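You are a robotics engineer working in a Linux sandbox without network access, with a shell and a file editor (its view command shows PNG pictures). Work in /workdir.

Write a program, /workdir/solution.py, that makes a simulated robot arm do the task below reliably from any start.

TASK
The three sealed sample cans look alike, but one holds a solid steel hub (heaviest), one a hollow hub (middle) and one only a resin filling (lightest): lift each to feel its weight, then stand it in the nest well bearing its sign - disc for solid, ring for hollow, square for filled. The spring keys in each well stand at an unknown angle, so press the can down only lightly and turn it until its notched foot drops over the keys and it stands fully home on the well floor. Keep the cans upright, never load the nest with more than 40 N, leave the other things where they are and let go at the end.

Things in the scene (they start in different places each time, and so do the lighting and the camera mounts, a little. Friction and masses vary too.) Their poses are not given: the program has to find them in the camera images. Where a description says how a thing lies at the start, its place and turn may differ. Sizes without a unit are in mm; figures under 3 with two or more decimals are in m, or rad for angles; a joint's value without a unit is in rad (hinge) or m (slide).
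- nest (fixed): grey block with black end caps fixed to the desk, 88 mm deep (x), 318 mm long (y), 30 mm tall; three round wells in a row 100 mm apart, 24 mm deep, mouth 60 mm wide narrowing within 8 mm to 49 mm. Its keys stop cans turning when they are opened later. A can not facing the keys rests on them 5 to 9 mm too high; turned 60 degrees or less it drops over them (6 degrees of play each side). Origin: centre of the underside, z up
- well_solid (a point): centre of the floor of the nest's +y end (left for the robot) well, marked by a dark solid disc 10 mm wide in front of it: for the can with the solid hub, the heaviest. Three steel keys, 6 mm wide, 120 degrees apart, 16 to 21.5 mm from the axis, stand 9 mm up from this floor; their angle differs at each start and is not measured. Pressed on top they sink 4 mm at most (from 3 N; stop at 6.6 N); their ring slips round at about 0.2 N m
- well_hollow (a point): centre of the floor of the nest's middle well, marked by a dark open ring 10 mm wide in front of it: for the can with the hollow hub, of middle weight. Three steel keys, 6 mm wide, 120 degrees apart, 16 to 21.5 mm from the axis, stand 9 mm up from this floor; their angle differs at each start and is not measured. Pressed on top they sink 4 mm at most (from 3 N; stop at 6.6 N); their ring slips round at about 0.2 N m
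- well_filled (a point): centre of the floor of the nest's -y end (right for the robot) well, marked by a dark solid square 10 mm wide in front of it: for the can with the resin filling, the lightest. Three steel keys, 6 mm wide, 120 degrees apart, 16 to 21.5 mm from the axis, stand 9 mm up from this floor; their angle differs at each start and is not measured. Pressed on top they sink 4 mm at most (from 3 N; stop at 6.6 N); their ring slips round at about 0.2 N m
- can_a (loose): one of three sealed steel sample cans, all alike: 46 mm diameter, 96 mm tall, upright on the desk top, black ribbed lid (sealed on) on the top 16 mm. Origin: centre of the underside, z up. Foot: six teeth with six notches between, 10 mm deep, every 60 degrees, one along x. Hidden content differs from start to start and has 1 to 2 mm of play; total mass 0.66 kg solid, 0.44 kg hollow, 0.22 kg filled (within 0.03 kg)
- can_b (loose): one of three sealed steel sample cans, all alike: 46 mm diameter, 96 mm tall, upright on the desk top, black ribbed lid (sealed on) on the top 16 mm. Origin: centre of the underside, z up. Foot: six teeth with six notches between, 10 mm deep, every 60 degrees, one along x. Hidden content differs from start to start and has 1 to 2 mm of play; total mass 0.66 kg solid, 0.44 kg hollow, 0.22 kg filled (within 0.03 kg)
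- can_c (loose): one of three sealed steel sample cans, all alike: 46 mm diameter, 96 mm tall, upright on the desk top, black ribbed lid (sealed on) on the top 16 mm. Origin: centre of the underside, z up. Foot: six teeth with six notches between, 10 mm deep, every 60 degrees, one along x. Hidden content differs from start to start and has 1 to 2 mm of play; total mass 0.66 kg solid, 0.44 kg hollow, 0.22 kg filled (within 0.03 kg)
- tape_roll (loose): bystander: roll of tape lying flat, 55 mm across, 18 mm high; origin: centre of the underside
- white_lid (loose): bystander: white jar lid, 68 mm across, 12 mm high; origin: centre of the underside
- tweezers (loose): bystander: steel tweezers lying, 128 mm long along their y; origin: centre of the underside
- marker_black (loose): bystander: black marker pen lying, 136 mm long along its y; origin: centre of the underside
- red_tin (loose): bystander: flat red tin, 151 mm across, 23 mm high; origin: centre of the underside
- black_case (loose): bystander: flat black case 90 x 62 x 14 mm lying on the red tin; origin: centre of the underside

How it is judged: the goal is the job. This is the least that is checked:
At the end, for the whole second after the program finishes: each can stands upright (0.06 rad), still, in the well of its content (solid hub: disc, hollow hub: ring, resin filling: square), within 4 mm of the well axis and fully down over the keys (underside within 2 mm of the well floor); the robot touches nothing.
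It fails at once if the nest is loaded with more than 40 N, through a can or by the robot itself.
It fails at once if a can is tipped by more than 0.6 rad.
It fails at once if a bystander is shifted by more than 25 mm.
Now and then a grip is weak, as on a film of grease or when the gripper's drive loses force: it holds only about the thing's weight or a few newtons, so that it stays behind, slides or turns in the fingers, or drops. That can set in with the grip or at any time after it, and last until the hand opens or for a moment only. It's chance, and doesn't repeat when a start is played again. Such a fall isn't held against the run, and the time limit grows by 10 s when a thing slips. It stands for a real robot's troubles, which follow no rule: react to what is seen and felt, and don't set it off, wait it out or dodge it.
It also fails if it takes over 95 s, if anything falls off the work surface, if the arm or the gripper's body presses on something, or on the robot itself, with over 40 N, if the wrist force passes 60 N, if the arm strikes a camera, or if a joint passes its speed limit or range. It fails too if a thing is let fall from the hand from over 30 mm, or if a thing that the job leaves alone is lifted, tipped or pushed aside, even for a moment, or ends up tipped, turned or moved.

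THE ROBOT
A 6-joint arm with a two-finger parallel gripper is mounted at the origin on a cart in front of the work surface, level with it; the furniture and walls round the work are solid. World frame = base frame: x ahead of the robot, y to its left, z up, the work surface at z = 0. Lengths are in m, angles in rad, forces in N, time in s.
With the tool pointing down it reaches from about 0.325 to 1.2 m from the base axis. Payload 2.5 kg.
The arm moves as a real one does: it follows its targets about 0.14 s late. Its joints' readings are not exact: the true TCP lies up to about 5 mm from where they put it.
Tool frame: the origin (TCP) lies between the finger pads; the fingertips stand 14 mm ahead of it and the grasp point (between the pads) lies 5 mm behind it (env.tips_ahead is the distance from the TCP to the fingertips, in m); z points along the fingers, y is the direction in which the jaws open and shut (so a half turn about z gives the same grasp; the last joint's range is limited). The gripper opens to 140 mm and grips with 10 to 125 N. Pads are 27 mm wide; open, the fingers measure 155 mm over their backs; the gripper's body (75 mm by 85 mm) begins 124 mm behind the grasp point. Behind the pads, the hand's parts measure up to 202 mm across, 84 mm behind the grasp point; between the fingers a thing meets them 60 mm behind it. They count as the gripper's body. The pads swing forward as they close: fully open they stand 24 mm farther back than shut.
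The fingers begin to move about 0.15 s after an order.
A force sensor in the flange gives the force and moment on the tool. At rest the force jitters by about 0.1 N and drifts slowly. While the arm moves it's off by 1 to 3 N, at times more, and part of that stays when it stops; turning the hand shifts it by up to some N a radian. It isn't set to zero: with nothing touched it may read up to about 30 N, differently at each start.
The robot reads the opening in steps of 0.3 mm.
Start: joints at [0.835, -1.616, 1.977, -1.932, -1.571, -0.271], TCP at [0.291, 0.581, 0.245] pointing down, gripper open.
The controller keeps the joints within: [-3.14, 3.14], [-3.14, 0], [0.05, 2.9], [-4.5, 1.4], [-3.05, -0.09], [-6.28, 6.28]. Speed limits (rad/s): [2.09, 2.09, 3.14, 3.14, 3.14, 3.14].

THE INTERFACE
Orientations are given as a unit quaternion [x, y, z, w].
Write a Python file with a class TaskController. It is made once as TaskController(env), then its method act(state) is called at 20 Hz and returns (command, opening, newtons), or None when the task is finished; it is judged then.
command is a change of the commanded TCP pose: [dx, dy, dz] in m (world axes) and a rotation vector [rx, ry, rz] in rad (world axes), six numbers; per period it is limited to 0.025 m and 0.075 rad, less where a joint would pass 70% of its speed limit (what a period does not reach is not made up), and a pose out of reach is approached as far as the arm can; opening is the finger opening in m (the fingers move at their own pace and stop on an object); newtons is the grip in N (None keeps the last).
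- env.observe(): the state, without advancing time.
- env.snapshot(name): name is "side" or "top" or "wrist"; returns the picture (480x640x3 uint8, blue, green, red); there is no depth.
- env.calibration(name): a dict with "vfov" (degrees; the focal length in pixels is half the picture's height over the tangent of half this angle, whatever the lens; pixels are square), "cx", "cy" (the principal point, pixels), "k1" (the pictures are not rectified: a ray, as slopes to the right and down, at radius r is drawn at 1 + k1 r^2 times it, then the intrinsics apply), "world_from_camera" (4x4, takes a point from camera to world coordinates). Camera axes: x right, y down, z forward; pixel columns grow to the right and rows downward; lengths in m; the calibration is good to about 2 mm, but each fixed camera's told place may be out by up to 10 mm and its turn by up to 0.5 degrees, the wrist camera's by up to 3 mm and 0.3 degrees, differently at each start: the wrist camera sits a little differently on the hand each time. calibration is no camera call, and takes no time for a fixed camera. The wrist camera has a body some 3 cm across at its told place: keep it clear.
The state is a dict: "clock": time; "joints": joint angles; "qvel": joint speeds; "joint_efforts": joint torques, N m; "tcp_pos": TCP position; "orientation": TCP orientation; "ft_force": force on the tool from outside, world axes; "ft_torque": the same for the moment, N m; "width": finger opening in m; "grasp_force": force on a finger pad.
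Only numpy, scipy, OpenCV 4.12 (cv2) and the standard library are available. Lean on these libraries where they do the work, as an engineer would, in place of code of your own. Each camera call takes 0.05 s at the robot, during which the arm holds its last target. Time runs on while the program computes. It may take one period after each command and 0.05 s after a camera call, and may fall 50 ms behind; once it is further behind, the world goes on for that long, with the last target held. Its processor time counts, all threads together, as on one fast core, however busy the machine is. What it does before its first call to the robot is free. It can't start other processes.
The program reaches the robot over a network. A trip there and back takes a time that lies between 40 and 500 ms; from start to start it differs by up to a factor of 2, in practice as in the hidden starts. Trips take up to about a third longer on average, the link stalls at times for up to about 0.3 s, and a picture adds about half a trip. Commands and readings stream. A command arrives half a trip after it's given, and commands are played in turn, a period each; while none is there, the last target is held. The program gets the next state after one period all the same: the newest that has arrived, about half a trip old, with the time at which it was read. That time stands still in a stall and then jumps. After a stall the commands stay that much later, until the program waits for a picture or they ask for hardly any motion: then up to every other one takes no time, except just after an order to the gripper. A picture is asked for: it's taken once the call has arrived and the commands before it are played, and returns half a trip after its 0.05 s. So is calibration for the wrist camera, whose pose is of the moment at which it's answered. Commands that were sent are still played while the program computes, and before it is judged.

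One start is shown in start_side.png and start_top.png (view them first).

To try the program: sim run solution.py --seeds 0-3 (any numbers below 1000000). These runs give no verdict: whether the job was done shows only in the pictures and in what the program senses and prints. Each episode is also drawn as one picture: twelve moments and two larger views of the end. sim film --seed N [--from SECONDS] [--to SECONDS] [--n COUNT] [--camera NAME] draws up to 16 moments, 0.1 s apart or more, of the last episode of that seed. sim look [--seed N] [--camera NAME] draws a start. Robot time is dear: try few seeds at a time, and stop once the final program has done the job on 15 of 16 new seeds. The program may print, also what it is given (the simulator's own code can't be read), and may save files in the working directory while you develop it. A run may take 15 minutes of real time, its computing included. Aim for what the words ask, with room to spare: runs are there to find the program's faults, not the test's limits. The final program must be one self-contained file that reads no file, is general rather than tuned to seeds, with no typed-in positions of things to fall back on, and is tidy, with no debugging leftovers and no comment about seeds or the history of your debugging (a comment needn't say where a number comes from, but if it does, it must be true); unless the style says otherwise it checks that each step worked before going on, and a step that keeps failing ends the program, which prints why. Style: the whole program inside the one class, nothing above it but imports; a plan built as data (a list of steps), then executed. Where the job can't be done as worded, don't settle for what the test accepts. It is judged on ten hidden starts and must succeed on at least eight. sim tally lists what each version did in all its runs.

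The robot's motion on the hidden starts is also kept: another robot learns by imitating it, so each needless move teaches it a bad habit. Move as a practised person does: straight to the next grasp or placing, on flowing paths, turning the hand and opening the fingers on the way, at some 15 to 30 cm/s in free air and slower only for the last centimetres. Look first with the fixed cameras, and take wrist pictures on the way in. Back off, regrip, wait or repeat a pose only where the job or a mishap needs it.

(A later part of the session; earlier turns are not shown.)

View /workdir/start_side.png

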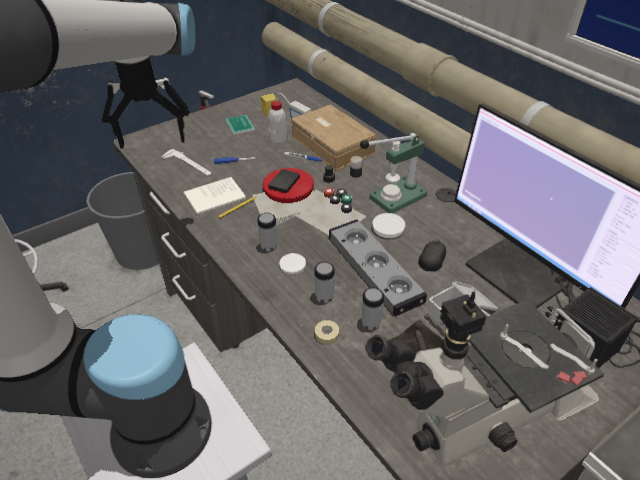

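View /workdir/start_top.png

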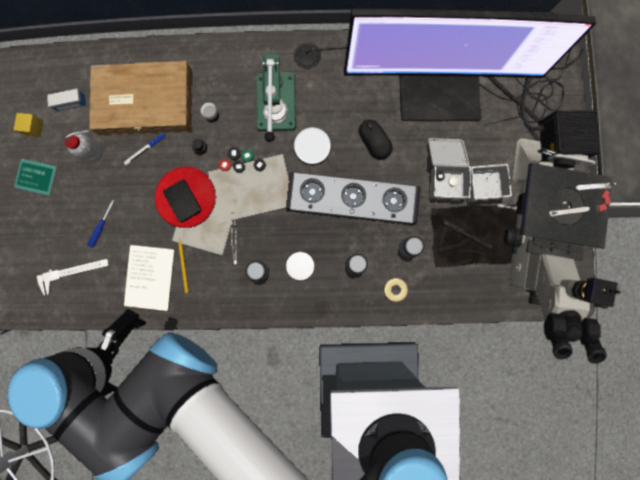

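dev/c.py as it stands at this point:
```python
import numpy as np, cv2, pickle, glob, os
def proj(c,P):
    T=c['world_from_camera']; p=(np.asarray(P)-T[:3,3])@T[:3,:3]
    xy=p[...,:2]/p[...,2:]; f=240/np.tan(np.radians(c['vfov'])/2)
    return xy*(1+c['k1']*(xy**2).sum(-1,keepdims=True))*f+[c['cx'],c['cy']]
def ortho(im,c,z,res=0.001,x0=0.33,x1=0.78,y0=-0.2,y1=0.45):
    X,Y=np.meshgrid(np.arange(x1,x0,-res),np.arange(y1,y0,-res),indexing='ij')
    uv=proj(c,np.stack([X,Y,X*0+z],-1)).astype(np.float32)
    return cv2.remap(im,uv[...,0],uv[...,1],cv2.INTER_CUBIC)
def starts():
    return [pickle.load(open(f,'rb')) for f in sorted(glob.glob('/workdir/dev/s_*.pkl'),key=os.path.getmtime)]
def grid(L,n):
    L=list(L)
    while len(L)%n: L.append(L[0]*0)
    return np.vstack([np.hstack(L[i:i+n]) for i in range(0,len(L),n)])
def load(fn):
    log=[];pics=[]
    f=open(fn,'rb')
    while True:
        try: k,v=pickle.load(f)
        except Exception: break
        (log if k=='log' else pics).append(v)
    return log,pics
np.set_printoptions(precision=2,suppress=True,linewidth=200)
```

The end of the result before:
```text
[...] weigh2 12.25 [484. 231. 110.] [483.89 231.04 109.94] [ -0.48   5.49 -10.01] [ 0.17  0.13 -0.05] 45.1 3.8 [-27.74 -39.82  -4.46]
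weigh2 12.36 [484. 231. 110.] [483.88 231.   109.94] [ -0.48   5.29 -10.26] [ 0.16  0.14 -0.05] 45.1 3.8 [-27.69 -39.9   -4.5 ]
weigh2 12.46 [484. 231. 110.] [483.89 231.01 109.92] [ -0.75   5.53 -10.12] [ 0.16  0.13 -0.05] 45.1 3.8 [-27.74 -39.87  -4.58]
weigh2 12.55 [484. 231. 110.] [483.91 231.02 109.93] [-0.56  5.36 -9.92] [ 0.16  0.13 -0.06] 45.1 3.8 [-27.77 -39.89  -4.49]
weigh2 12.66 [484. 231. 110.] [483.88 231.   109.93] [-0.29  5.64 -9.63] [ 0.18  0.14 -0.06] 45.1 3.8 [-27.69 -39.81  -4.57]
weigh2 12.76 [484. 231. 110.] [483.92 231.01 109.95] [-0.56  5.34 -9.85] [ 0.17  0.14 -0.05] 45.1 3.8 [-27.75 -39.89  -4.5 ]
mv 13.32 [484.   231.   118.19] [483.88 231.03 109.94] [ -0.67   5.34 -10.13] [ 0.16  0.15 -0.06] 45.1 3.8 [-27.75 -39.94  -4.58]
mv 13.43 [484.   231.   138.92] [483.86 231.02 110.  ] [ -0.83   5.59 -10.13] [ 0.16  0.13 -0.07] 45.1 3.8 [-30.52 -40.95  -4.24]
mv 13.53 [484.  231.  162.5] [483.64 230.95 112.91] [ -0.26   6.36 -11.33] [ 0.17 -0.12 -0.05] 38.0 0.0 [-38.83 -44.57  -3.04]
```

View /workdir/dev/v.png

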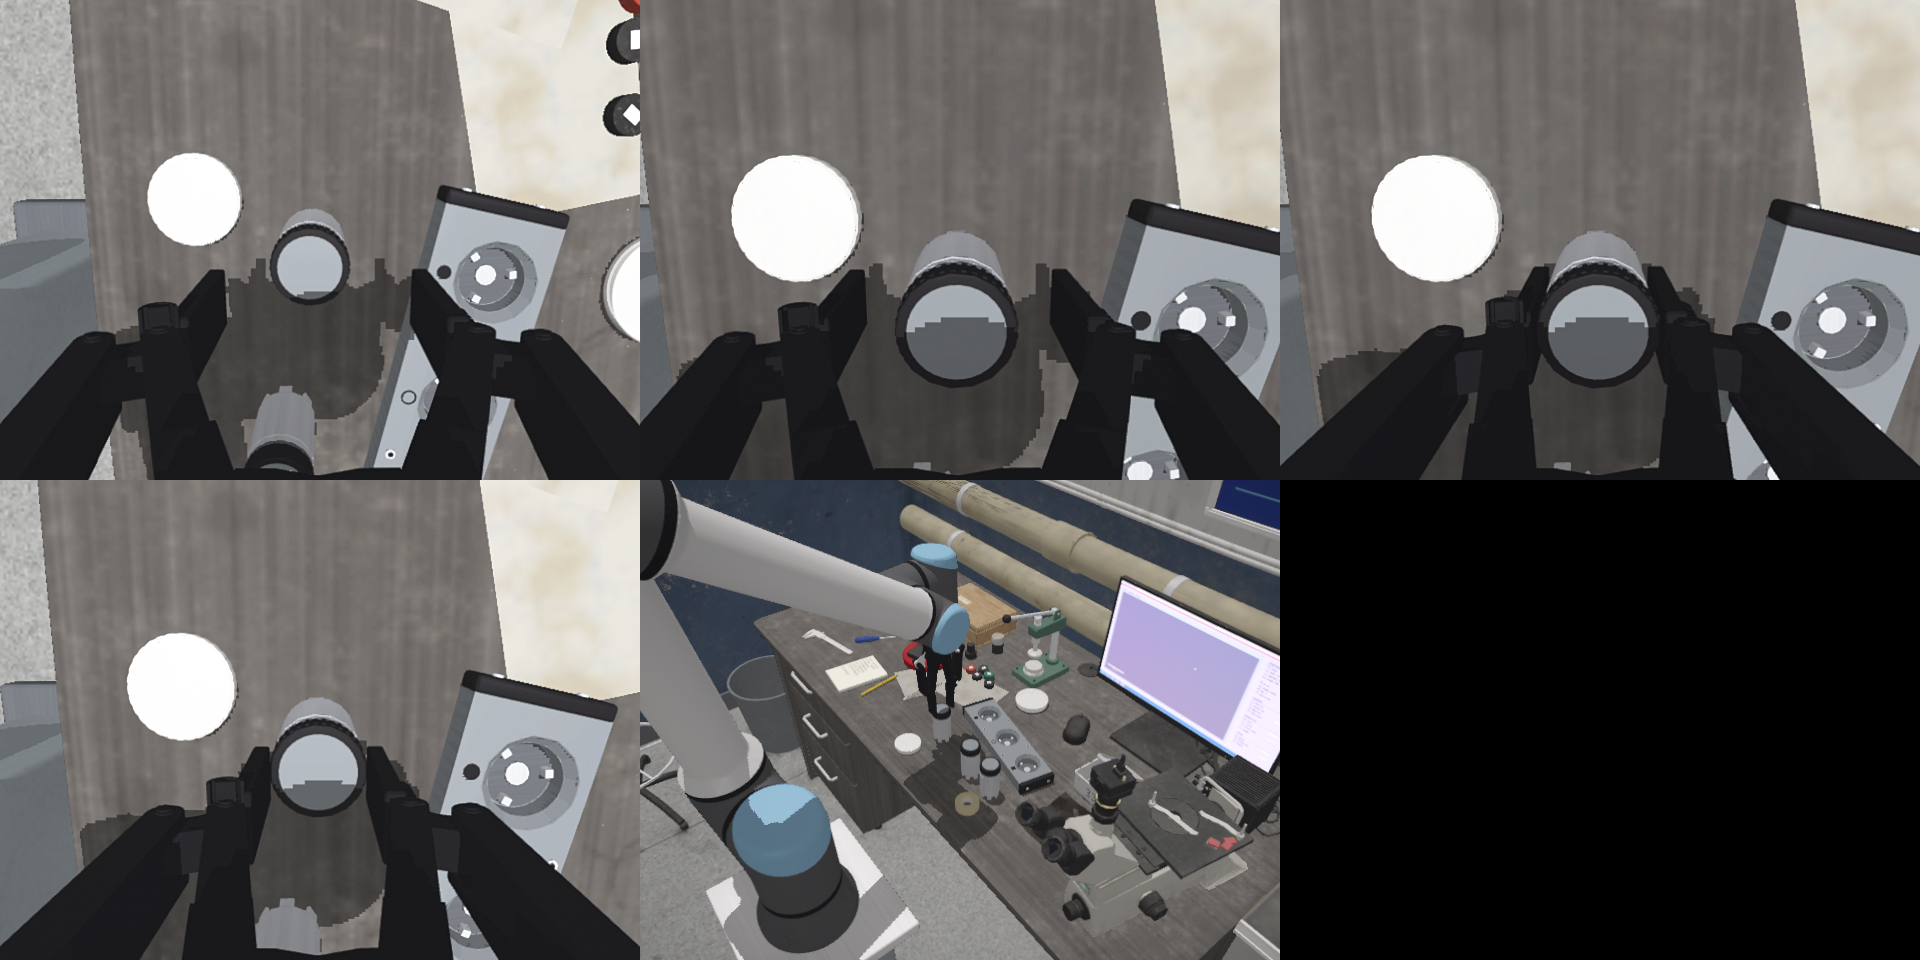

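```bash
cd /workdir; sim run dev/p1.py --seeds 0; cd dev; python3 -c "
from c import *
log,pics=load('e1.pkl')
print(len(pics))
cv2.imwrite('v.png',grid([p[1] for p in pics[1:13]],3))
for i,(t,p,y,o,s) in enumerate(log):
    if i>100 and (i%4==0 or t in('down',)) and (t!='mv' or i%12==0): print(t,'%.2f'%s['clock'],'%.1f %.1f'%(p[2]*1e3,s['tcp_pos'][2]*1e3),'%.2f'%y,s['ft_force'],s['ft_torque'],'%.1f %.1f'%(s['width']*1e3,s['grasp_force']))
"
```

View /workdir/dev/v.png

```text
seed 0: ran (62.48 s)
  peaks (forces smoothed over 0.04 s; joint_speed as a share of its limit): {'wrist_N': 28.4, 'joint_speed': 0.29}
seed 0 drawn, picture: /workdir/pics/film_15_0.png
1 run
18
tare 5.83 60.0 62.8 1.57 [-0.53  5.44 -9.8 ] [ 0.18 -0.07 -0.06] 84.9 0.0
tare 6.03 60.0 60.1 1.57 [-0.21  5.55 -8.99] [ 0.16 -0.09 -0.06] 84.9 0.0
tare 6.22 60.0 60.0 1.57 [-0.37  5.49 -9.38] [ 0.17 -0.09 -0.05] 84.9 0.0
tare 6.42 60.0 60.0 1.57 [-0.2   5.63 -9.3 ] [ 0.16 -0.08 -0.05] 84.9 0.0
tare 6.62 60.0 60.0 1.57 [-0.21  5.79 -9.11] [ 0.16 -0.09 -0.05] 84.9 0.0
tare 6.82 60.0 60.0 1.57 [-0.08  5.61 -9.31] [ 0.18 -0.08 -0.05] 84.9 0.0
close 7.28 60.0 60.0 1.57 [-0.09  5.7  -9.02] [ 0.16 -0.08 -0.05] 84.9 0.0
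close 7.49 60.0 60.0 1.57 [-0.19  5.57 -9.28] [ 0.16 -0.08 -0.04] 58.4 0.0
close 7.69 60.0 60.2 1.57 [-2.46  5.74 -3.88] [ 0.12  0.8  -0.05] 44.4 58.7
close 7.88 60.0 60.2 1.57 [-2.75  5.18 -3.87] [ 0.12  0.78 -0.06] 44.4 58.7
close 8.09 60.0 60.2 1.57 [-2.68  5.7  -3.86] [ 0.11  0.78 -0.06] 44.4 58.7
close 8.28 60.0 60.2 1.57 [-2.77  5.53 -4.03] [ 0.12  0.79 -0.05] 44.4 58.7
close 8.47 60.0 60.2 1.57 [-2.63  5.51 -3.75] [ 0.12  0.79 -0.06] 44.4 58.7
close 8.68 60.0 60.2 1.57 [-2.78  5.57 -4.  ] [ 0.11  0.78 -0.06] 44.4 58.7
close 8.88 60.0 60.2 1.57 [-2.73  5.5  -4.05] [ 0.12  0.78 -0.06] 44.4 58.7
lift 9.37 66.2 60.2 1.57 [-2.12  5.45 -4.84] [ 0.12  0.67 -0.04] 44.4 58.8
lift 9.56 74.5 62.7 1.57 [ -0.18   5.42 -14.15] [ 0.16 -0.08 -0.05] 44.4 59.5
weigh 9.76 75.0 70.9 1.57 [ -0.23   4.91 -13.38] [ 0.16 -0.1  -0.05] 44.4 59.5
weigh 9.96 75.0 74.4 1.57 [ -0.37   4.89 -13.  ] [ 0.15 -0.08 -0.05] 44.4 59.5
weigh 10.16 75.0 74.7 1.57 [ -0.4    5.2  -13.11] [ 0.16 -0.08 -0.06] 44.4 59.5
weigh 10.37 75.0 74.7 1.57 [ -0.7    5.1  -13.07] [ 0.14 -0.08 -0.04] 44.4 59.5
weigh 10.55 75.0 74.7 1.57 [ -0.33   5.21 -13.17] [ 0.16 -0.09 -0.06] 44.4 59.5
weigh 10.76 75.0 74.7 1.57 [ -0.51   4.89 -13.22] [ 0.16 -0.09 -0.05] 44.4 59.5
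weigh 10.96 75.0 74.7 1.57 [ -0.45   5.05 -13.28] [ 0.15 -0.09 -0.05] 44.4 59.5
lift2 11.16 76.1 74.7 1.57 [ -0.66   5.05 -13.07] [ 0.15 -0.09 -0.04] 44.4 59.5
lift2 11.36 95.5 74.8 1.57 [ -0.68   5.17 -13.77] [ 0.16 -0.09 -0.05] 44.4 59.5
lift2 11.56 110.0 85.4 1.57 [ -0.83   5.36 -14.07] [ 0.16 -0.09 -0.05] 44.4 59.5
weigh2 11.76 110.0 104.6 1.57 [ -0.52   4.87 -12.11] [ 0.15 -0.09 -0.04] 44.4 59.5
weigh2 11.97 110.0 109.5 1.57 [  0.09   5.63 -13.93] [ 0.15 -0.12 -0.05] 44.4 59.5
weigh2 12.16 110.0 109.7 1.57 [  0.03   5.63 -14.03] [ 0.15 -0.11 -0.05] 44.4 59.5
weigh2 12.36 110.0 109.7 1.57 [  0.19   5.27 -14.29] [ 0.15 -0.11 -0.05] 44.4 59.5
weigh2 12.55 110.0 109.7 1.57 [  0.12   5.36 -13.91] [ 0.16 -0.12 -0.06] 44.4 59.5
weigh2 12.76 110.0 109.7 1.57 [  0.11   5.34 -13.88] [ 0.16 -0.11 -0.05] 44.4 59.5
mv 13.43 138.9 109.7 1.57 [ -0.11   5.58 -14.31] [ 0.16 -0.12 -0.06] 44.4 59.5
mv 14.03 180.0 178.6 1.57 [ -2.91   5.69 -13.41] [ 0.24  0.28 -0.05] 44.4 59.5
w 14.63 180.0 179.7 1.57 [  1.31   4.63 -13.96] [ 0.08 -0.44 -0.04] 44.4 59.5
w 14.82 180.0 179.5 1.57 [ -0.47   5.57 -13.5 ] [ 0.16 -0.12 -0.05] 44.4 59.5
w 15.03 180.0 179.6 1.57 [ -0.61   5.34 -13.49] [ 0.17 -0.1  -0.05] 44.4 59.5
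w 15.22 180.0 179.6 1.57 [ -0.67   5.49 -13.21] [ 0.16 -0.09 -0.04] 44.4 59.5
w 15.43 180.0 179.6 1.57 [ -0.46   5.32 -13.39] [ 0.16 -0.09 -0.06] 44.4 59.5
mv 16.10 107.3 160.1 1.57 [  0.19   5.34 -11.47] [ 0.17 -0.1  -0.05] 44.4 59.5
w 16.29 105.0 120.0 1.57 [ -0.2    4.63 -15.44] [ 0.16 -0.09 -0.04] 44.4 59.5
w 16.49 105.0 105.5 1.57 [  0.1    5.52 -14.01] [ 0.17 -0.12 -0.06] 44.4 59.5
w 16.69 105.0 104.7 1.57 [ -0.28   5.89 -13.66] [ 0.16 -0.11 -0.05] 44.4 59.5
w 16.89 105.0 104.7 1.57 [ -0.02   5.55 -13.7 ] [ 0.17 -0.1  -0.06] 44.4 59.5
w 17.09 105.0 104.6 1.57 [ -0.1    5.59 -13.43] [ 0.17 -0.11 -0.05] 44.4 59.5
mv 17.58 105.0 104.6 1.53 [ -0.23   5.67 -13.51] [ 0.17 -0.11 -0.05] 44.4 59.5
mv 18.19 105.0 104.7 1.06 [  0.79   4.66 -13.74] [ 0.13 -0.14 -0.04] 44.4 59.5
w 18.38 105.0 104.6 1.05 [  2.83   5.78 -12.56] [ 0.13 -0.18 -0.07] 44.4 59.5
w 18.58 105.0 104.7 1.05 [  3.39   5.42 -12.76] [ 0.13 -0.19 -0.06] 44.4 59.5
w 18.78 105.0 104.6 1.05 [  3.17   5.76 -13.14] [ 0.13 -0.19 -0.06] 44.4 59.5
w 18.98 105.0 104.7 1.05 [  3.33   5.46 -13.31] [ 0.12 -0.19 -0.06] 44.4 59.5
w 19.18 105.0 104.6 1.05 [  3.18   5.3  -13.08] [ 0.13 -0.19 -0.06] 44.4 59.5
mv 19.65 105.0 104.7 1.06 [  3.27   5.48 -13.23] [ 0.12 -0.19 -0.06] 44.4 59.5
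mv 20.24 105.0 104.6 1.41 [  1.89   5.37 -13.54] [ 0.13 -0.16 -0.05] 44.4 59.5
mv 20.85 105.0 104.6 1.93 [ -1.25   4.68 -12.63] [ 0.16 -0.07 -0.05] 44.4 59.5
w 21.46 105.0 104.6 2.09 [ -3.64   4.44 -13.66] [ 0.17  0.01 -0.05] 44.4 59.5
w 21.65 105.0 104.7 2.09 [ -3.36   4.16 -13.73] [ 0.15  0.01 -0.05] 44.4 59.5
w 21.85 105.0 104.6 2.09 [ -3.23   3.91 -13.65] [ 0.15  0.01 -0.04] 44.4 59.5
w 22.04 105.0 104.6 2.09 [ -3.4    3.93 -13.76] [ 0.16  0.01 -0.04] 44.4 59.5
w 22.15 105.0 104.7 2.09 [ -3.65   4.09 -13.8 ] [ 0.15 -0.   -0.05] 44.4 59.5
mv 22.97 132.2 106.9 1.90 [ -4.     3.03 -14.45] [ 0.12  0.   -0.04] 44.4 59.5
mv 23.57 180.0 170.2 1.57 [ -0.08   4.94 -13.21] [ 0.14 -0.07 -0.05] 44.4 59.5
mv 24.06 180.0 179.8 1.57 [ -0.19   5.48 -14.59] [ 0.13 -0.22 -0.05] 44.4 59.5
mv 24.77 138.6 177.7 1.57 [ -1.3    5.55 -12.93] [ 0.18 -0.03 -0.05] 44.4 59.6
mv 25.37 70.2 119.6 1.57 [ -0.43   5.11 -12.56] [ 0.15 -0.1  -0.04] 44.4 59.6
w 25.77 64.0 74.7 1.57 [ -0.44   5.68 -12.74] [ 0.17 -0.08 -0.04] 44.4 59.6
w 25.98 64.0 65.0 1.57 [ -0.72   5.28 -13.07] [ 0.16 -0.08 -0.05] 44.4 59.6
down 26.12 64.0 63.9 1.57 [ -0.3    5.36 -12.67] [ 0.17 -0.08 -0.06] 44.4 59.6
down 26.17 63.9 63.8 1.57 [ -0.38   5.43 -12.61] [ 0.16 -0.09 -0.05] 44.4 59.6
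down 26.22 63.9 63.7 1.57 [ -0.42   5.44 -12.92] [ 0.16 -0.09 -0.05] 44.4 59.6
down 26.27 63.8 63.7 1.57 [ -0.34   5.19 -12.73] [ 0.17 -0.08 -0.05] 44.4 59.6
down 26.32 63.6 63.7 1.57 [ -0.38   5.22 -12.85] [ 0.16 -0.09 -0.06] 44.4 59.6
down 26.37 63.5 63.7 1.57 [ -0.34   5.14 -12.79] [ 0.16 -0.09 -0.04] 44.4 59.6
down 26.42 63.3 63.7 1.57 [ -0.26   5.22 -12.81] [ 0.16 -0.08 -0.05] 44.4 59.6
down 26.47 63.1 63.6 1.57 [ -0.11   5.24 -12.71] [ 0.16 -0.09 -0.05] 44.4 59.6
down 26.52 62.9 63.5 1.57 [ -0.43   5.5  -12.73] [ 0.16 -0.08 -0.04] 44.4 59.6
down 26.57 62.6 63.5 1.57 [ -0.46   5.15 -12.74] [ 0.15 -0.09 -0.05] 44.4 59.6
down 26.62 62.4 63.4 1.57 [ -0.53   5.18 -13.04] [ 0.15 -0.08 -0.05] 44.4 59.6
down 26.67 62.1 63.2 1.57 [ -0.4    5.28 -12.99] [ 0.15 -0.08 -0.04] 44.4 59.6
down 26.72 61.9 63.0 1.57 [ -0.44   5.19 -13.06] [ 0.16 -0.08 -0.05] 44.4 59.6
down 26.77 61.6 62.8 1.57 [ -0.27   4.92 -13.24] [ 0.15 -0.1  -0.05] 44.4 59.6
down 26.81 61.4 62.7 1.57 [ -0.46   4.88 -13.04] [ 0.15 -0.09 -0.05] 44.4 59.6
down 26.86 61.1 62.4 1.57 [ -0.7    4.99 -13.06] [ 0.14 -0.09 -0.04] 44.4 59.6
down 26.92 60.9 62.1 1.57 [ -0.49   5.02 -13.21] [ 0.14 -0.07 -0.04] 44.4 59.6
down 26.92 60.6 62.1 1.57 [ -0.49   5.02 -13.21] [ 0.14 -0.07 -0.04] 44.4 59.6
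down 26.92 60.4 62.1 1.57 [ -0.49   5.02 -13.21] [ 0.14 -0.07 -0.04] 44.4 59.6
down 26.92 60.2 62.1 1.57 [ -0.49   5.02 -13.21] [ 0.14 -0.07 -0.04] 44.4 59.6
down 26.92 60.0 62.1 1.57 [ -0.49   5.02 -13.21] [ 0.14 -0.07 -0.04] 44.4 59.6
down 27.17 59.9 61.0 1.57 [ -0.33   5.25 -13.43] [ 0.16 -0.09 -0.05] 44.4 59.6
down 27.21 59.7 60.9 1.57 [ -0.57   5.34 -13.43] [ 0.16 -0.09 -0.04] 44.4 59.6
down 27.27 59.6 60.8 1.57 [ -0.2    5.48 -13.16] [ 0.16 -0.09 -0.05] 44.4 59.6
down 27.32 59.6 60.7 1.57 [ -0.15   5.45 -13.49] [ 0.16 -0.1  -0.05] 44.4 59.6
down 27.37 59.5 60.5 1.57 [ -0.06   5.21 -13.6 ] [ 0.15 -0.09 -0.04] 44.4 59.6
down 27.43 59.5 60.3 1.57 [-1.93  5.47 -8.18] [ 0.14  0.62 -0.06] 44.4 59.7
dw 27.57 59.5 60.1 1.57 [-8.76  4.75  5.66] [-0.06  3.11 -0.05] 44.4 61.0
dw 27.77 59.5 60.0 1.57 [-13.67   4.42  15.37] [-0.27  5.   -0.02] 44.4 61.9
dw 27.98 59.5 60.0 1.57 [-14.51   4.34  15.62] [-0.29  5.14 -0.02] 44.4 62.0
dw 28.18 59.5 60.0 1.57 [-14.26   4.02  15.93] [-0.28  5.14 -0.03] 44.4 62.0
dw 28.37 59.5 60.0 1.57 [-14.44   4.1   15.86] [-0.3   5.14 -0.02] 44.4 62.0
open 28.42 59.5 60.0 1.57 [-14.49   4.41  16.09] [-0.3   5.13 -0.01] 44.4 62.0
open 28.77 59.5 60.1 1.57 [-14.27   4.05  15.8 ] [-0.3   5.13 -0.02] 44.4 62.0
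open 28.98 59.5 59.6 1.57 [-0.28  5.55 -8.76] [ 0.15 -0.07 -0.05] 66.6 0.0
open 29.16 59.5 59.5 1.57 [-0.06  5.04 -8.65] [ 0.16 -0.08 -0.05] 84.9 0.0
open 29.38 59.5 59.5 1.57 [-0.36  5.25 -8.86] [ 0.15 -0.07 -0.04] 84.9 0.0
open 29.56 59.5 59.5 1.57 [-0.4   5.31 -8.89] [ 0.16 -0.08 -0.05] 84.9 0.0
mv 30.15 158.3 95.7 1.57 [-1.18  5.29 -9.57] [ 0.16 -0.09 -0.05] 84.9 0.0
mv 30.77 160.0 159.7 1.57 [-0.96  7.35 -8.78] [ 0.35 -0.1  -0.05] 84.9 0.0
w 31.17 160.0 160.1 1.57 [-0.43  5.51 -9.65] [ 0.1  -0.1  -0.05] 84.9 0.0
w 31.37 160.0 160.1 1.57 [-1.22  4.17 -9.08] [-0.04 -0.05 -0.05] 84.9 0.0
w 31.57 160.0 160.1 1.57 [-0.91  5.16 -8.82] [ 0.13 -0.06 -0.06] 84.9 0.0
w 31.76 160.0 160.0 1.57 [-0.74  5.8  -8.76] [ 0.16 -0.08 -0.05] 84.9 0.0
mv 32.32 157.6 160.0 1.57 [-0.39  5.67 -8.76] [ 0.16 -0.07 -0.05] 84.9 0.0
mv 32.92 80.6 121.5 1.57 [-0.32  5.3  -8.6 ] [ 0.15 -0.07 -0.05] 84.9 0.0
tare 33.32 60.0 68.7 1.57 [ 0.29  5.5  -9.09] [ 0.16 -0.1  -0.06] 84.9 0.0
tare 33.52 60.0 60.7 1.57 [-0.71  5.67 -9.4 ] [ 0.17 -0.08 -0.05] 84.9 0.0
tare 33.71 60.0 60.0 1.57 [-0.53  5.56 -9.07] [ 0.16 -0.09 -0.06] 84.9 0.0
tare 33.92 60.0 60.0 1.57 [-0.72  5.36 -9.06] [ 0.17 -0.07 -0.04] 84.9 0.0
tare 34.12 60.0 60.0 1.57 [-0.48  5.66 -9.03] [ 0.15 -0.07 -0.06] 84.9 0.0
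tare 34.32 60.0 60.0 1.57 [-0.54  5.54 -9.34] [ 0.15 -0.09 -0.05] 84.9 0.0
close 34.79 60.0 60.0 1.57 [-0.6   5.83 -9.14] [ 0.16 -0.08 -0.05] 84.9 0.0
close 34.99 60.0 60.0 1.57 [-0.39  5.71 -9.26] [ 0.16 -0.07 -0.05] 84.2 0.0
close 35.18 60.0 60.2 1.57 [-3.85  5.89 -2.76] [ 0.2   1.04 -0.05] 44.4 58.6
close 35.39 60.0 60.1 1.57 [-3.16  5.66 -3.96] [ 0.18  0.78 -0.05] 44.4 58.7
close 35.60 60.0 60.1 1.57 [-3.2   5.64 -3.65] [ 0.2   0.77 -0.06] 44.4 58.7
close 35.79 60.0 60.2 1.57 [-3.13  5.89 -3.67] [ 0.21  0.79 -0.05] 44.4 58.7
close 35.99 60.0 60.2 1.57 [-3.26  5.67 -3.73] [ 0.19  0.77 -0.05] 44.4 58.7
close 36.20 60.0 60.2 1.57 [-3.09  5.41 -3.62] [ 0.19  0.76 -0.06] 44.4 58.7
close 36.39 60.0 60.2 1.57 [-2.91  5.53 -3.74] [ 0.19  0.78 -0.06] 44.4 58.7
lift 36.86 61.8 60.2 1.57 [-3.2   5.59 -3.61] [ 0.2   0.79 -0.04] 44.4 58.7
lift 37.07 71.2 60.7 1.57 [ -0.56   5.35 -11.7 ] [ 0.16 -0.07 -0.03] 44.4 59.3
weigh 37.26 75.0 67.4 1.57 [ -0.3    4.86 -10.7 ] [ 0.14 -0.1  -0.04] 44.4 59.3
weigh 37.46 75.0 74.0 1.57 [  0.01   4.97 -10.68] [ 0.14 -0.11 -0.05] 44.4 59.3
weigh 37.66 75.0 74.8 1.57 [ -0.16   4.85 -11.2 ] [ 0.14 -0.09 -0.06] 44.4 59.3
weigh 37.86 75.0 74.8 1.57 [ -0.42   4.99 -11.21] [ 0.15 -0.1  -0.05] 44.4 59.3
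weigh 38.06 75.0 74.9 1.57 [ -0.29   5.43 -11.38] [ 0.14 -0.1  -0.05] 44.4 59.3
weigh 38.27 75.0 74.9 1.57 [ -0.08   4.98 -11.18] [ 0.14 -0.09 -0.06] 44.4 59.3
weigh 38.45 75.0 74.9 1.57 [ -0.29   5.18 -11.21] [ 0.13 -0.09 -0.06] 44.4 59.3
weigh 38.67 75.0 74.9 1.57 [ -0.29   4.97 -11.12] [ 0.14 -0.1  -0.04] 44.4 59.3
lift2 38.87 83.7 74.9 1.57 [ -0.18   5.17 -11.04] [ 0.15 -0.09 -0.04] 44.4 59.3
lift2 39.07 105.9 78.8 1.57 [ -0.88   6.03 -12.22] [ 0.17 -0.07 -0.05] 44.4 59.3
weigh2 39.26 110.0 96.9 1.57 [ -0.34   5.31 -11.4 ] [ 0.14 -0.09 -0.06] 44.4 59.3
weigh2 39.46 110.0 108.8 1.57 [ -0.33   5.64 -10.48] [ 0.15 -0.08 -0.05] 44.4 59.3
weigh2 39.66 110.0 109.8 1.57 [ -0.38   5.87 -11.19] [ 0.16 -0.09 -0.06] 44.4 59.3
weigh2 39.86 110.0 109.9 1.57 [ -0.35   5.84 -11.02] [ 0.18 -0.09 -0.06] 44.4 59.3
weigh2 40.06 110.0 109.9 1.57 [ -0.42   5.89 -11.2 ] [ 0.17 -0.1  -0.06] 44.4 59.3
weigh2 40.27 110.0 109.8 1.57 [ -0.5    5.75 -11.12] [ 0.17 -0.09 -0.05] 44.4 59.3
mv 40.94 83.7 108.5 1.57 [ -1.03   5.7  -10.12] [ 0.16 -0.06 -0.06] 44.4 59.3
w 41.34 64.0 71.6 1.57 [  0.12   6.03 -12.38] [ 0.16 -0.11 -0.05] 44.4 59.3
w 41.54 64.0 64.3 1.57 [ -0.53   5.89 -11.05] [ 0.17 -0.08 -0.05] 44.4 59.3
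down 41.74 64.0 63.9 1.57 [ -0.56   6.08 -11.25] [ 0.17 -0.09 -0.05] 44.4 59.3
down 41.79 63.9 63.9 1.57 [ -0.8    6.07 -11.13] [ 0.17 -0.08 -0.05] 44.4 59.3
down 41.84 63.9 63.9 1.57 [ -0.73   6.11 -11.22] [ 0.17 -0.07 -0.05] 44.4 59.3
down 41.89 63.8 63.9 1.57 [ -0.83   6.24 -11.1 ] [ 0.18 -0.08 -0.06] 44.4 59.3
down 41.94 63.6 63.9 1.57 [ -0.51   5.8  -11.23] [ 0.18 -0.08 -0.05] 44.4 59.3
down 41.99 63.5 63.9 1.57 [ -0.6    6.18 -10.93] [ 0.18 -0.07 -0.05] 44.4 59.3
down 42.04 63.3 63.8 1.57 [ -0.47   6.01 -11.33] [ 0.18 -0.09 -0.05] 44.4 59.3
down 42.09 63.1 63.8 1.57 [ -0.48   5.98 -11.42] [ 0.17 -0.09 -0.05] 44.4 59.3
down 42.14 62.9 63.7 1.57 [ -0.62   6.02 -11.35] [ 0.17 -0.09 -0.05] 44.4 59.3
down 42.19 62.6 63.6 1.57 [ -0.31   5.91 -11.36] [ 0.18 -0.09 -0.04] 44.4 59.3
down 42.24 62.4 63.4 1.57 [ -0.26   5.94 -11.36] [ 0.17 -0.09 -0.05] 44.4 59.3
down 42.29 62.1 63.3 1.57 [ -0.39   5.72 -11.1 ] [ 0.16 -0.09 -0.04] 44.4 59.3
down 42.34 61.9 63.1 1.57 [ -0.59   5.47 -11.13] [ 0.16 -0.09 -0.05] 44.4 59.3
down 42.38 61.6 62.9 1.57 [ -0.78   5.61 -11.26] [ 0.16 -0.08 -0.05] 44.4 59.3
down 42.43 61.4 62.7 1.57 [ -0.36   5.6  -11.14] [ 0.17 -0.08 -0.06] 44.4 59.3
down 42.49 61.1 62.4 1.57 [ -0.46   5.51 -10.89] [ 0.16 -0.09 -0.06] 44.4 59.3
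down 42.54 60.9 62.2 1.57 [ -0.63   5.66 -10.85] [ 0.16 -0.07 -0.06] 44.4 59.3
down 42.60 60.6 61.9 1.57 [ -0.52   5.2  -10.98] [ 0.15 -0.08 -0.05] 44.4 59.3
down 42.63 60.4 61.7 1.57 [ -0.47   5.38 -10.91] [ 0.16 -0.08 -0.06] 44.4 59.3
down 42.70 60.2 61.4 1.57 [ -0.02   5.5  -11.08] [ 0.16 -0.1  -0.05] 44.4 59.3
down 42.74 60.0 61.2 1.57 [ -0.15   5.37 -11.04] [ 0.16 -0.1  -0.05] 44.4 59.3
down 42.79 59.9 60.9 1.57 [ -0.03   5.51 -11.13] [ 0.16 -0.1  -0.05] 44.4 59.3
down 42.84 59.7 60.7 1.57 [ -0.08   5.82 -10.65] [ 0.17 -0.09 -0.05] 44.4 59.3
down 42.89 59.6 60.4 1.57 [ -0.07   5.78 -10.78] [ 0.17 -0.08 -0.05] 44.4 59.3
down 42.94 59.6 60.3 1.57 [-1.71  5.82 -7.46] [ 0.18  0.35 -0.05] 44.4 59.2
down 42.99 59.5 60.2 1.57 [-4.58  6.02 -1.12] [ 0.21  1.54 -0.05] 44.4 59.9
down 43.03 59.5 60.1 1.57 [-6.64  5.87  3.  ] [ 0.23  2.25 -0.06] 44.4 60.2
dw 43.14 59.5 60.0 1.57 [-10.07   6.17   9.88] [ 0.25  3.6  -0.05] 44.4 60.9
dw 43.33 59.5 60.0 1.57 [-12.28   6.1   14.3 ] [ 0.29  4.48 -0.04] 44.4 61.2
dw 43.54 59.5 60.0 1.57 [-12.51   6.05  14.31] [ 0.32  4.55 -0.05] 44.4 61.3
dw 43.74 59.5 60.0 1.57 [-12.69   6.02  14.4 ] [ 0.31  4.54 -0.06] 44.4 61.3
dw 43.88 59.5 60.0 1.57 [-12.59   5.92  14.38] [ 0.31  4.55 -0.05] 44.4 61.3
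open 44.14 59.5 60.0 1.57 [-12.69   6.24  14.51] [ 0.3   4.54 -0.05] 44.4 61.3
open 44.34 59.5 60.0 1.57 [-12.75   6.13  14.33] [ 0.29  4.56 -0.06] 44.4 61.3
open 44.53 59.5 59.5 1.57 [-0.14  5.71 -8.75] [ 0.17 -0.07 -0.05] 84.7 0.0
open 44.75 59.5 59.5 1.57 [-0.69  5.7  -8.78] [ 0.17 -0.08 -0.05] 84.9 0.0
open 44.95 59.5 59.5 1.57 [-0.31  5.59 -8.68] [ 0.16 -0.08 -0.05] 84.9 0.0
open 45.14 59.5 59.5 1.57 [-0.52  5.51 -8.79] [ 0.16 -0.07 -0.05] 84.9 0.0
mv 45.73 153.3 85.0 1.57 [-0.6   5.78 -7.04] [ 0.15 -0.1  -0.05] 84.9 0.0
w 46.35 160.0 159.8 1.57 [ -0.95   6.1  -10.3 ] [ 0.32 -0.08 -0.06] 84.9 0.0
w 46.54 160.0 160.0 1.57 [-0.6   4.35 -8.89] [-0.11 -0.08 -0.05] 84.9 0.0
w 46.73 160.0 160.0 1.57 [-0.7   5.26 -9.  ] [ 0.1  -0.08 -0.06] 84.9 0.0
w 46.93 160.0 160.0 1.57 [-0.02  5.75 -8.87] [ 0.15 -0.09 -0.06] 84.9 0.0
mv 47.84 117.8 152.2 1.57 [-0.12  6.06 -7.94] [ 0.17 -0.08 -0.06] 84.9 0.0
tare 48.44 60.0 74.0 1.57 [ 0.05  5.69 -9.39] [ 0.14 -0.09 -0.05] 84.9 0.0
tare 48.64 60.0 61.6 1.57 [-0.21  5.34 -9.69] [ 0.16 -0.08 -0.05] 84.9 0.0
tare 48.84 60.0 60.1 1.57 [-0.02  6.21 -8.23] [ 0.17 -0.09 -0.06] 84.9 0.0
tare 49.04 60.0 60.0 1.57 [-0.04  6.09 -8.5 ] [ 0.19 -0.09 -0.07] 84.9 0.0
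tare 49.24 60.0 60.0 1.57 [ 0.17  6.01 -8.45] [ 0.18 -0.1  -0.07] 84.9 0.0
tare 49.44 60.0 60.0 1.57 [-0.13  6.   -8.43] [ 0.18 -0.09 -0.06] 84.9 0.0
close 49.64 60.0 60.0 1.57 [-0.28  6.06 -8.79] [ 0.17 -0.08 -0.05] 84.9 0.0
close 50.12 60.0 60.0 1.57 [-0.2   6.06 -8.64] [ 0.18 -0.09 -0.06] 84.9 0.0
close 50.32 60.0 60.0 1.57 [ 0.25  6.29 -8.36] [ 0.19 -0.04 -0.06] 48.2 0.4
close 50.52 60.0 60.1 1.57 [-1.93  6.08 -8.37] [ 0.15  0.54 -0.06] 44.4 59.7
close 50.73 60.0 59.9 1.57 [-1.43  5.92 -8.57] [ 0.11  0.29 -0.06] 45.4 17.7
close 50.93 60.0 59.9 1.57 [-1.3   5.83 -8.88] [ 0.13  0.29 -0.05] 45.4 17.7
close 51.12 60.0 59.9 1.57 [-1.1   5.57 -8.92] [ 0.11  0.28 -0.05] 45.4 17.7
close 51.33 60.0 59.9 1.57 [-1.03  5.77 -8.72] [ 0.12  0.29 -0.05] 45.4 17.7
close 51.52 60.0 59.9 1.57 [-1.28  5.84 -8.52] [ 0.11  0.3  -0.06] 45.4 17.7
lift 51.73 60.5 59.9 1.57 [-1.23  5.89 -8.7 ] [ 0.12  0.29 -0.05] 45.4 17.7
lift 52.20 68.8 60.0 1.57 [ -0.82   5.93 -11.05] [ 0.13  0.12 -0.06] 45.4 17.6
lift 52.40 75.0 64.8 1.57 [ -1.61   5.28 -10.92] [ 0.15  0.19 -0.05] 45.4 16.1
weigh 52.60 75.0 72.9 1.57 [ -1.35   5.35 -10.39] [ 0.15  0.33 -0.05] 45.4 13.7
weigh 52.81 75.0 74.7 1.57 [ -0.87   5.28 -11.3 ] [ 0.13  0.15 -0.05] 45.1 17.6
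weigh 52.99 75.0 74.9 1.57 [ -0.71   5.44 -11.16] [ 0.12  0.14 -0.06] 45.1 17.6
weigh 53.21 75.0 74.9 1.57 [ -0.48   5.19 -10.98] [ 0.12  0.13 -0.05] 45.1 17.6
weigh 53.40 75.0 74.9 1.57 [ -0.59   5.13 -11.49] [ 0.13  0.13 -0.05] 45.1 17.6
weigh 53.60 75.0 74.8 1.57 [ -0.64   5.33 -11.14] [ 0.13  0.11 -0.05] 45.1 17.6
weigh 53.80 75.0 74.9 1.57 [ -0.71   5.4  -11.22] [ 0.12  0.14 -0.04] 45.1 17.6
lift2 54.01 79.1 74.8 1.57 [ -0.75   5.24 -11.18] [ 0.12  0.13 -0.05] 45.1 17.6
lift2 54.20 101.2 76.1 1.57 [ -0.8    5.26 -11.63] [ 0.14  0.06 -0.06] 45.1 17.6
weigh2 54.40 110.0 91.6 1.57 [ -0.7    6.29 -10.27] [ 0.18  0.28 -0.05] 44.9 17.6
weigh2 54.60 110.0 107.5 1.57 [ -1.4    5.23 -10.24] [ 0.16  0.26 -0.05] 44.1 17.6
weigh2 54.80 110.0 109.7 1.57 [ -1.24   5.44 -10.67] [ 0.15  0.16 -0.04] 43.6 17.6
weigh2 55.00 110.0 109.8 1.57 [ -1.32   5.69 -10.69] [ 0.12  0.16 -0.05] 43.6 17.5
weigh2 55.20 110.0 109.8 1.57 [ -1.26   5.58 -10.73] [ 0.12  0.16 -0.05] 43.6 17.5
weigh2 55.39 110.0 109.9 1.57 [ -1.44   5.68 -10.53] [ 0.12  0.16 -0.04] 43.6 17.6
mv 55.59 109.1 109.9 1.57 [ -1.22   5.44 -10.76] [ 0.13  0.16 -0.05] 43.6 17.6
w 56.48 64.0 75.6 1.57 [-2.3   4.93 -7.  ] [ 0.13  0.59 -0.05] 45.1 17.7
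w 56.67 64.0 65.0 1.57 [-2.27  5.8  -7.19] [ 0.15  0.5  -0.05] 45.4 17.7
w 56.88 64.0 64.0 1.57 [-2.93  5.62 -6.49] [ 0.17  0.63 -0.06] 45.4 17.7
down 56.92 64.0 64.0 1.57 [-2.9   5.75 -6.52] [ 0.16  0.66 -0.06] 45.4 17.7
down 56.98 63.9 64.0 1.57 [-2.8   5.73 -6.39] [ 0.16  0.67 -0.05] 45.4 17.7
down 57.02 63.9 64.0 1.57 [-2.89  5.8  -6.59] [ 0.16  0.64 -0.05] 45.4 17.7
down 57.08 63.8 64.0 1.57 [-2.76  5.58 -6.53] [ 0.17  0.67 -0.06] 45.4 17.7
down 57.13 63.6 64.0 1.57 [-3.07  5.71 -6.44] [ 0.17  0.66 -0.05] 45.4 17.7
down 57.18 63.5 64.0 1.57 [-2.85  5.81 -6.55] [ 0.18  0.66 -0.06] 45.4 17.7
down 57.23 63.3 64.0 1.57 [-2.64  5.65 -6.46] [ 0.18  0.66 -0.06] 45.4 17.7
down 57.27 63.1 63.9 1.57 [-3.13  5.47 -6.68] [ 0.16  0.66 -0.05] 45.4 17.7
down 57.33 62.9 63.8 1.57 [-2.94  5.49 -6.61] [ 0.17  0.67 -0.05] 45.4 17.7
down 57.38 62.6 63.7 1.57 [-2.84  5.62 -6.58] [ 0.17  0.67 -0.05] 45.4 17.7
down 57.42 62.4 63.5 1.57 [-2.91  5.61 -6.59] [ 0.16  0.65 -0.05] 45.4 17.7
down 57.48 62.1 63.4 1.57 [-2.57  5.71 -6.48] [ 0.16  0.65 -0.06] 45.4 17.7
down 57.53 61.9 63.2 1.57 [-2.75  5.68 -6.4 ] [ 0.16  0.64 -0.06] 45.4 17.7
down 57.58 61.6 62.9 1.57 [-2.58  5.63 -6.53] [ 0.15  0.64 -0.06] 45.4 17.7
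down 57.63 61.4 62.8 1.57 [-2.83  5.53 -6.76] [ 0.16  0.64 -0.04] 45.4 17.7
down 57.67 61.1 62.5 1.57 [-3.14  5.49 -6.51] [ 0.15  0.65 -0.04] 45.4 17.7
down 57.73 60.9 62.3 1.57 [-2.8   5.43 -6.73] [ 0.15  0.63 -0.05] 45.4 17.7
down 57.78 60.6 62.0 1.57 [-2.75  5.45 -6.64] [ 0.15  0.63 -0.04] 45.4 17.7
down 57.83 60.4 61.7 1.57 [-2.61  5.53 -6.6 ] [ 0.16  0.62 -0.04] 45.4 17.7
down 57.87 60.2 61.6 1.57 [-2.44  5.49 -7.15] [ 0.15  0.61 -0.06] 45.4 17.7
down 57.92 60.0 61.3 1.57 [-2.62  5.62 -6.82] [ 0.16  0.61 -0.06] 45.4 17.7
down 57.98 59.9 61.0 1.57 [-2.47  5.89 -7.21] [ 0.17  0.61 -0.05] 45.4 17.7
down 58.03 59.7 60.8 1.57 [-2.29  6.02 -6.92] [ 0.16  0.62 -0.07] 45.4 17.7
down 58.07 59.6 60.6 1.57 [-2.51  6.06 -6.87] [ 0.17  0.61 -0.05] 45.4 17.7
down 58.12 59.6 60.3 1.57 [-2.46  5.85 -6.7 ] [ 0.17  0.62 -0.05] 45.4 17.7
down 58.18 59.5 60.2 1.57 [-3.01  5.71 -6.72] [ 0.17  0.63 -0.05] 45.4 17.7
down 58.23 59.5 60.0 1.57 [-2.41  5.48 -6.91] [ 0.16  0.63 -0.05] 45.4 17.7
dw 58.27 59.5 59.8 1.57 [-2.92  5.59 -6.53] [ 0.16  0.62 -0.05] 45.4 17.7
dw 58.47 59.5 59.5 1.57 [-2.62  5.51 -6.97] [ 0.16  0.62 -0.06] 45.4 17.7
dw 58.68 59.5 59.5 1.57 [-2.71  5.7  -6.77] [ 0.17  0.63 -0.06] 45.4 17.7
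dw 58.88 59.5 59.5 1.57 [-2.52  5.62 -6.72] [ 0.16  0.62 -0.05] 45.4 17.7
dw 59.08 59.5 59.5 1.57 [-2.6   5.83 -6.6 ] [ 0.16  0.63 -0.06] 45.4 17.7
open 59.28 59.5 59.5 1.57 [-2.72  5.79 -6.58] [ 0.16  0.63 -0.06] 45.4 17.7
open 59.48 59.5 59.5 1.57 [-2.57  5.86 -6.74] [ 0.16  0.63 -0.05] 45.4 17.7
open 59.67 59.5 59.5 1.57 [-0.67  5.79 -8.08] [ 0.16 -0.07 -0.05] 78.0 0.0
open 59.88 59.5 59.5 1.57 [-0.46  5.86 -8.69] [ 0.18 -0.07 -0.05] 84.9 0.0
open 60.08 59.5 59.5 1.57 [-0.33  5.84 -8.64] [ 0.17 -0.08 -0.05] 84.9 0.0
open 60.27 59.5 59.5 1.57 [-0.42  5.69 -8.57] [ 0.17 -0.07 -0.06] 84.9 0.0
mv 60.67 96.7 59.8 1.57 [-0.43  5.92 -9.48] [ 0.16 -0.08 -0.06] 84.9 0.0
```

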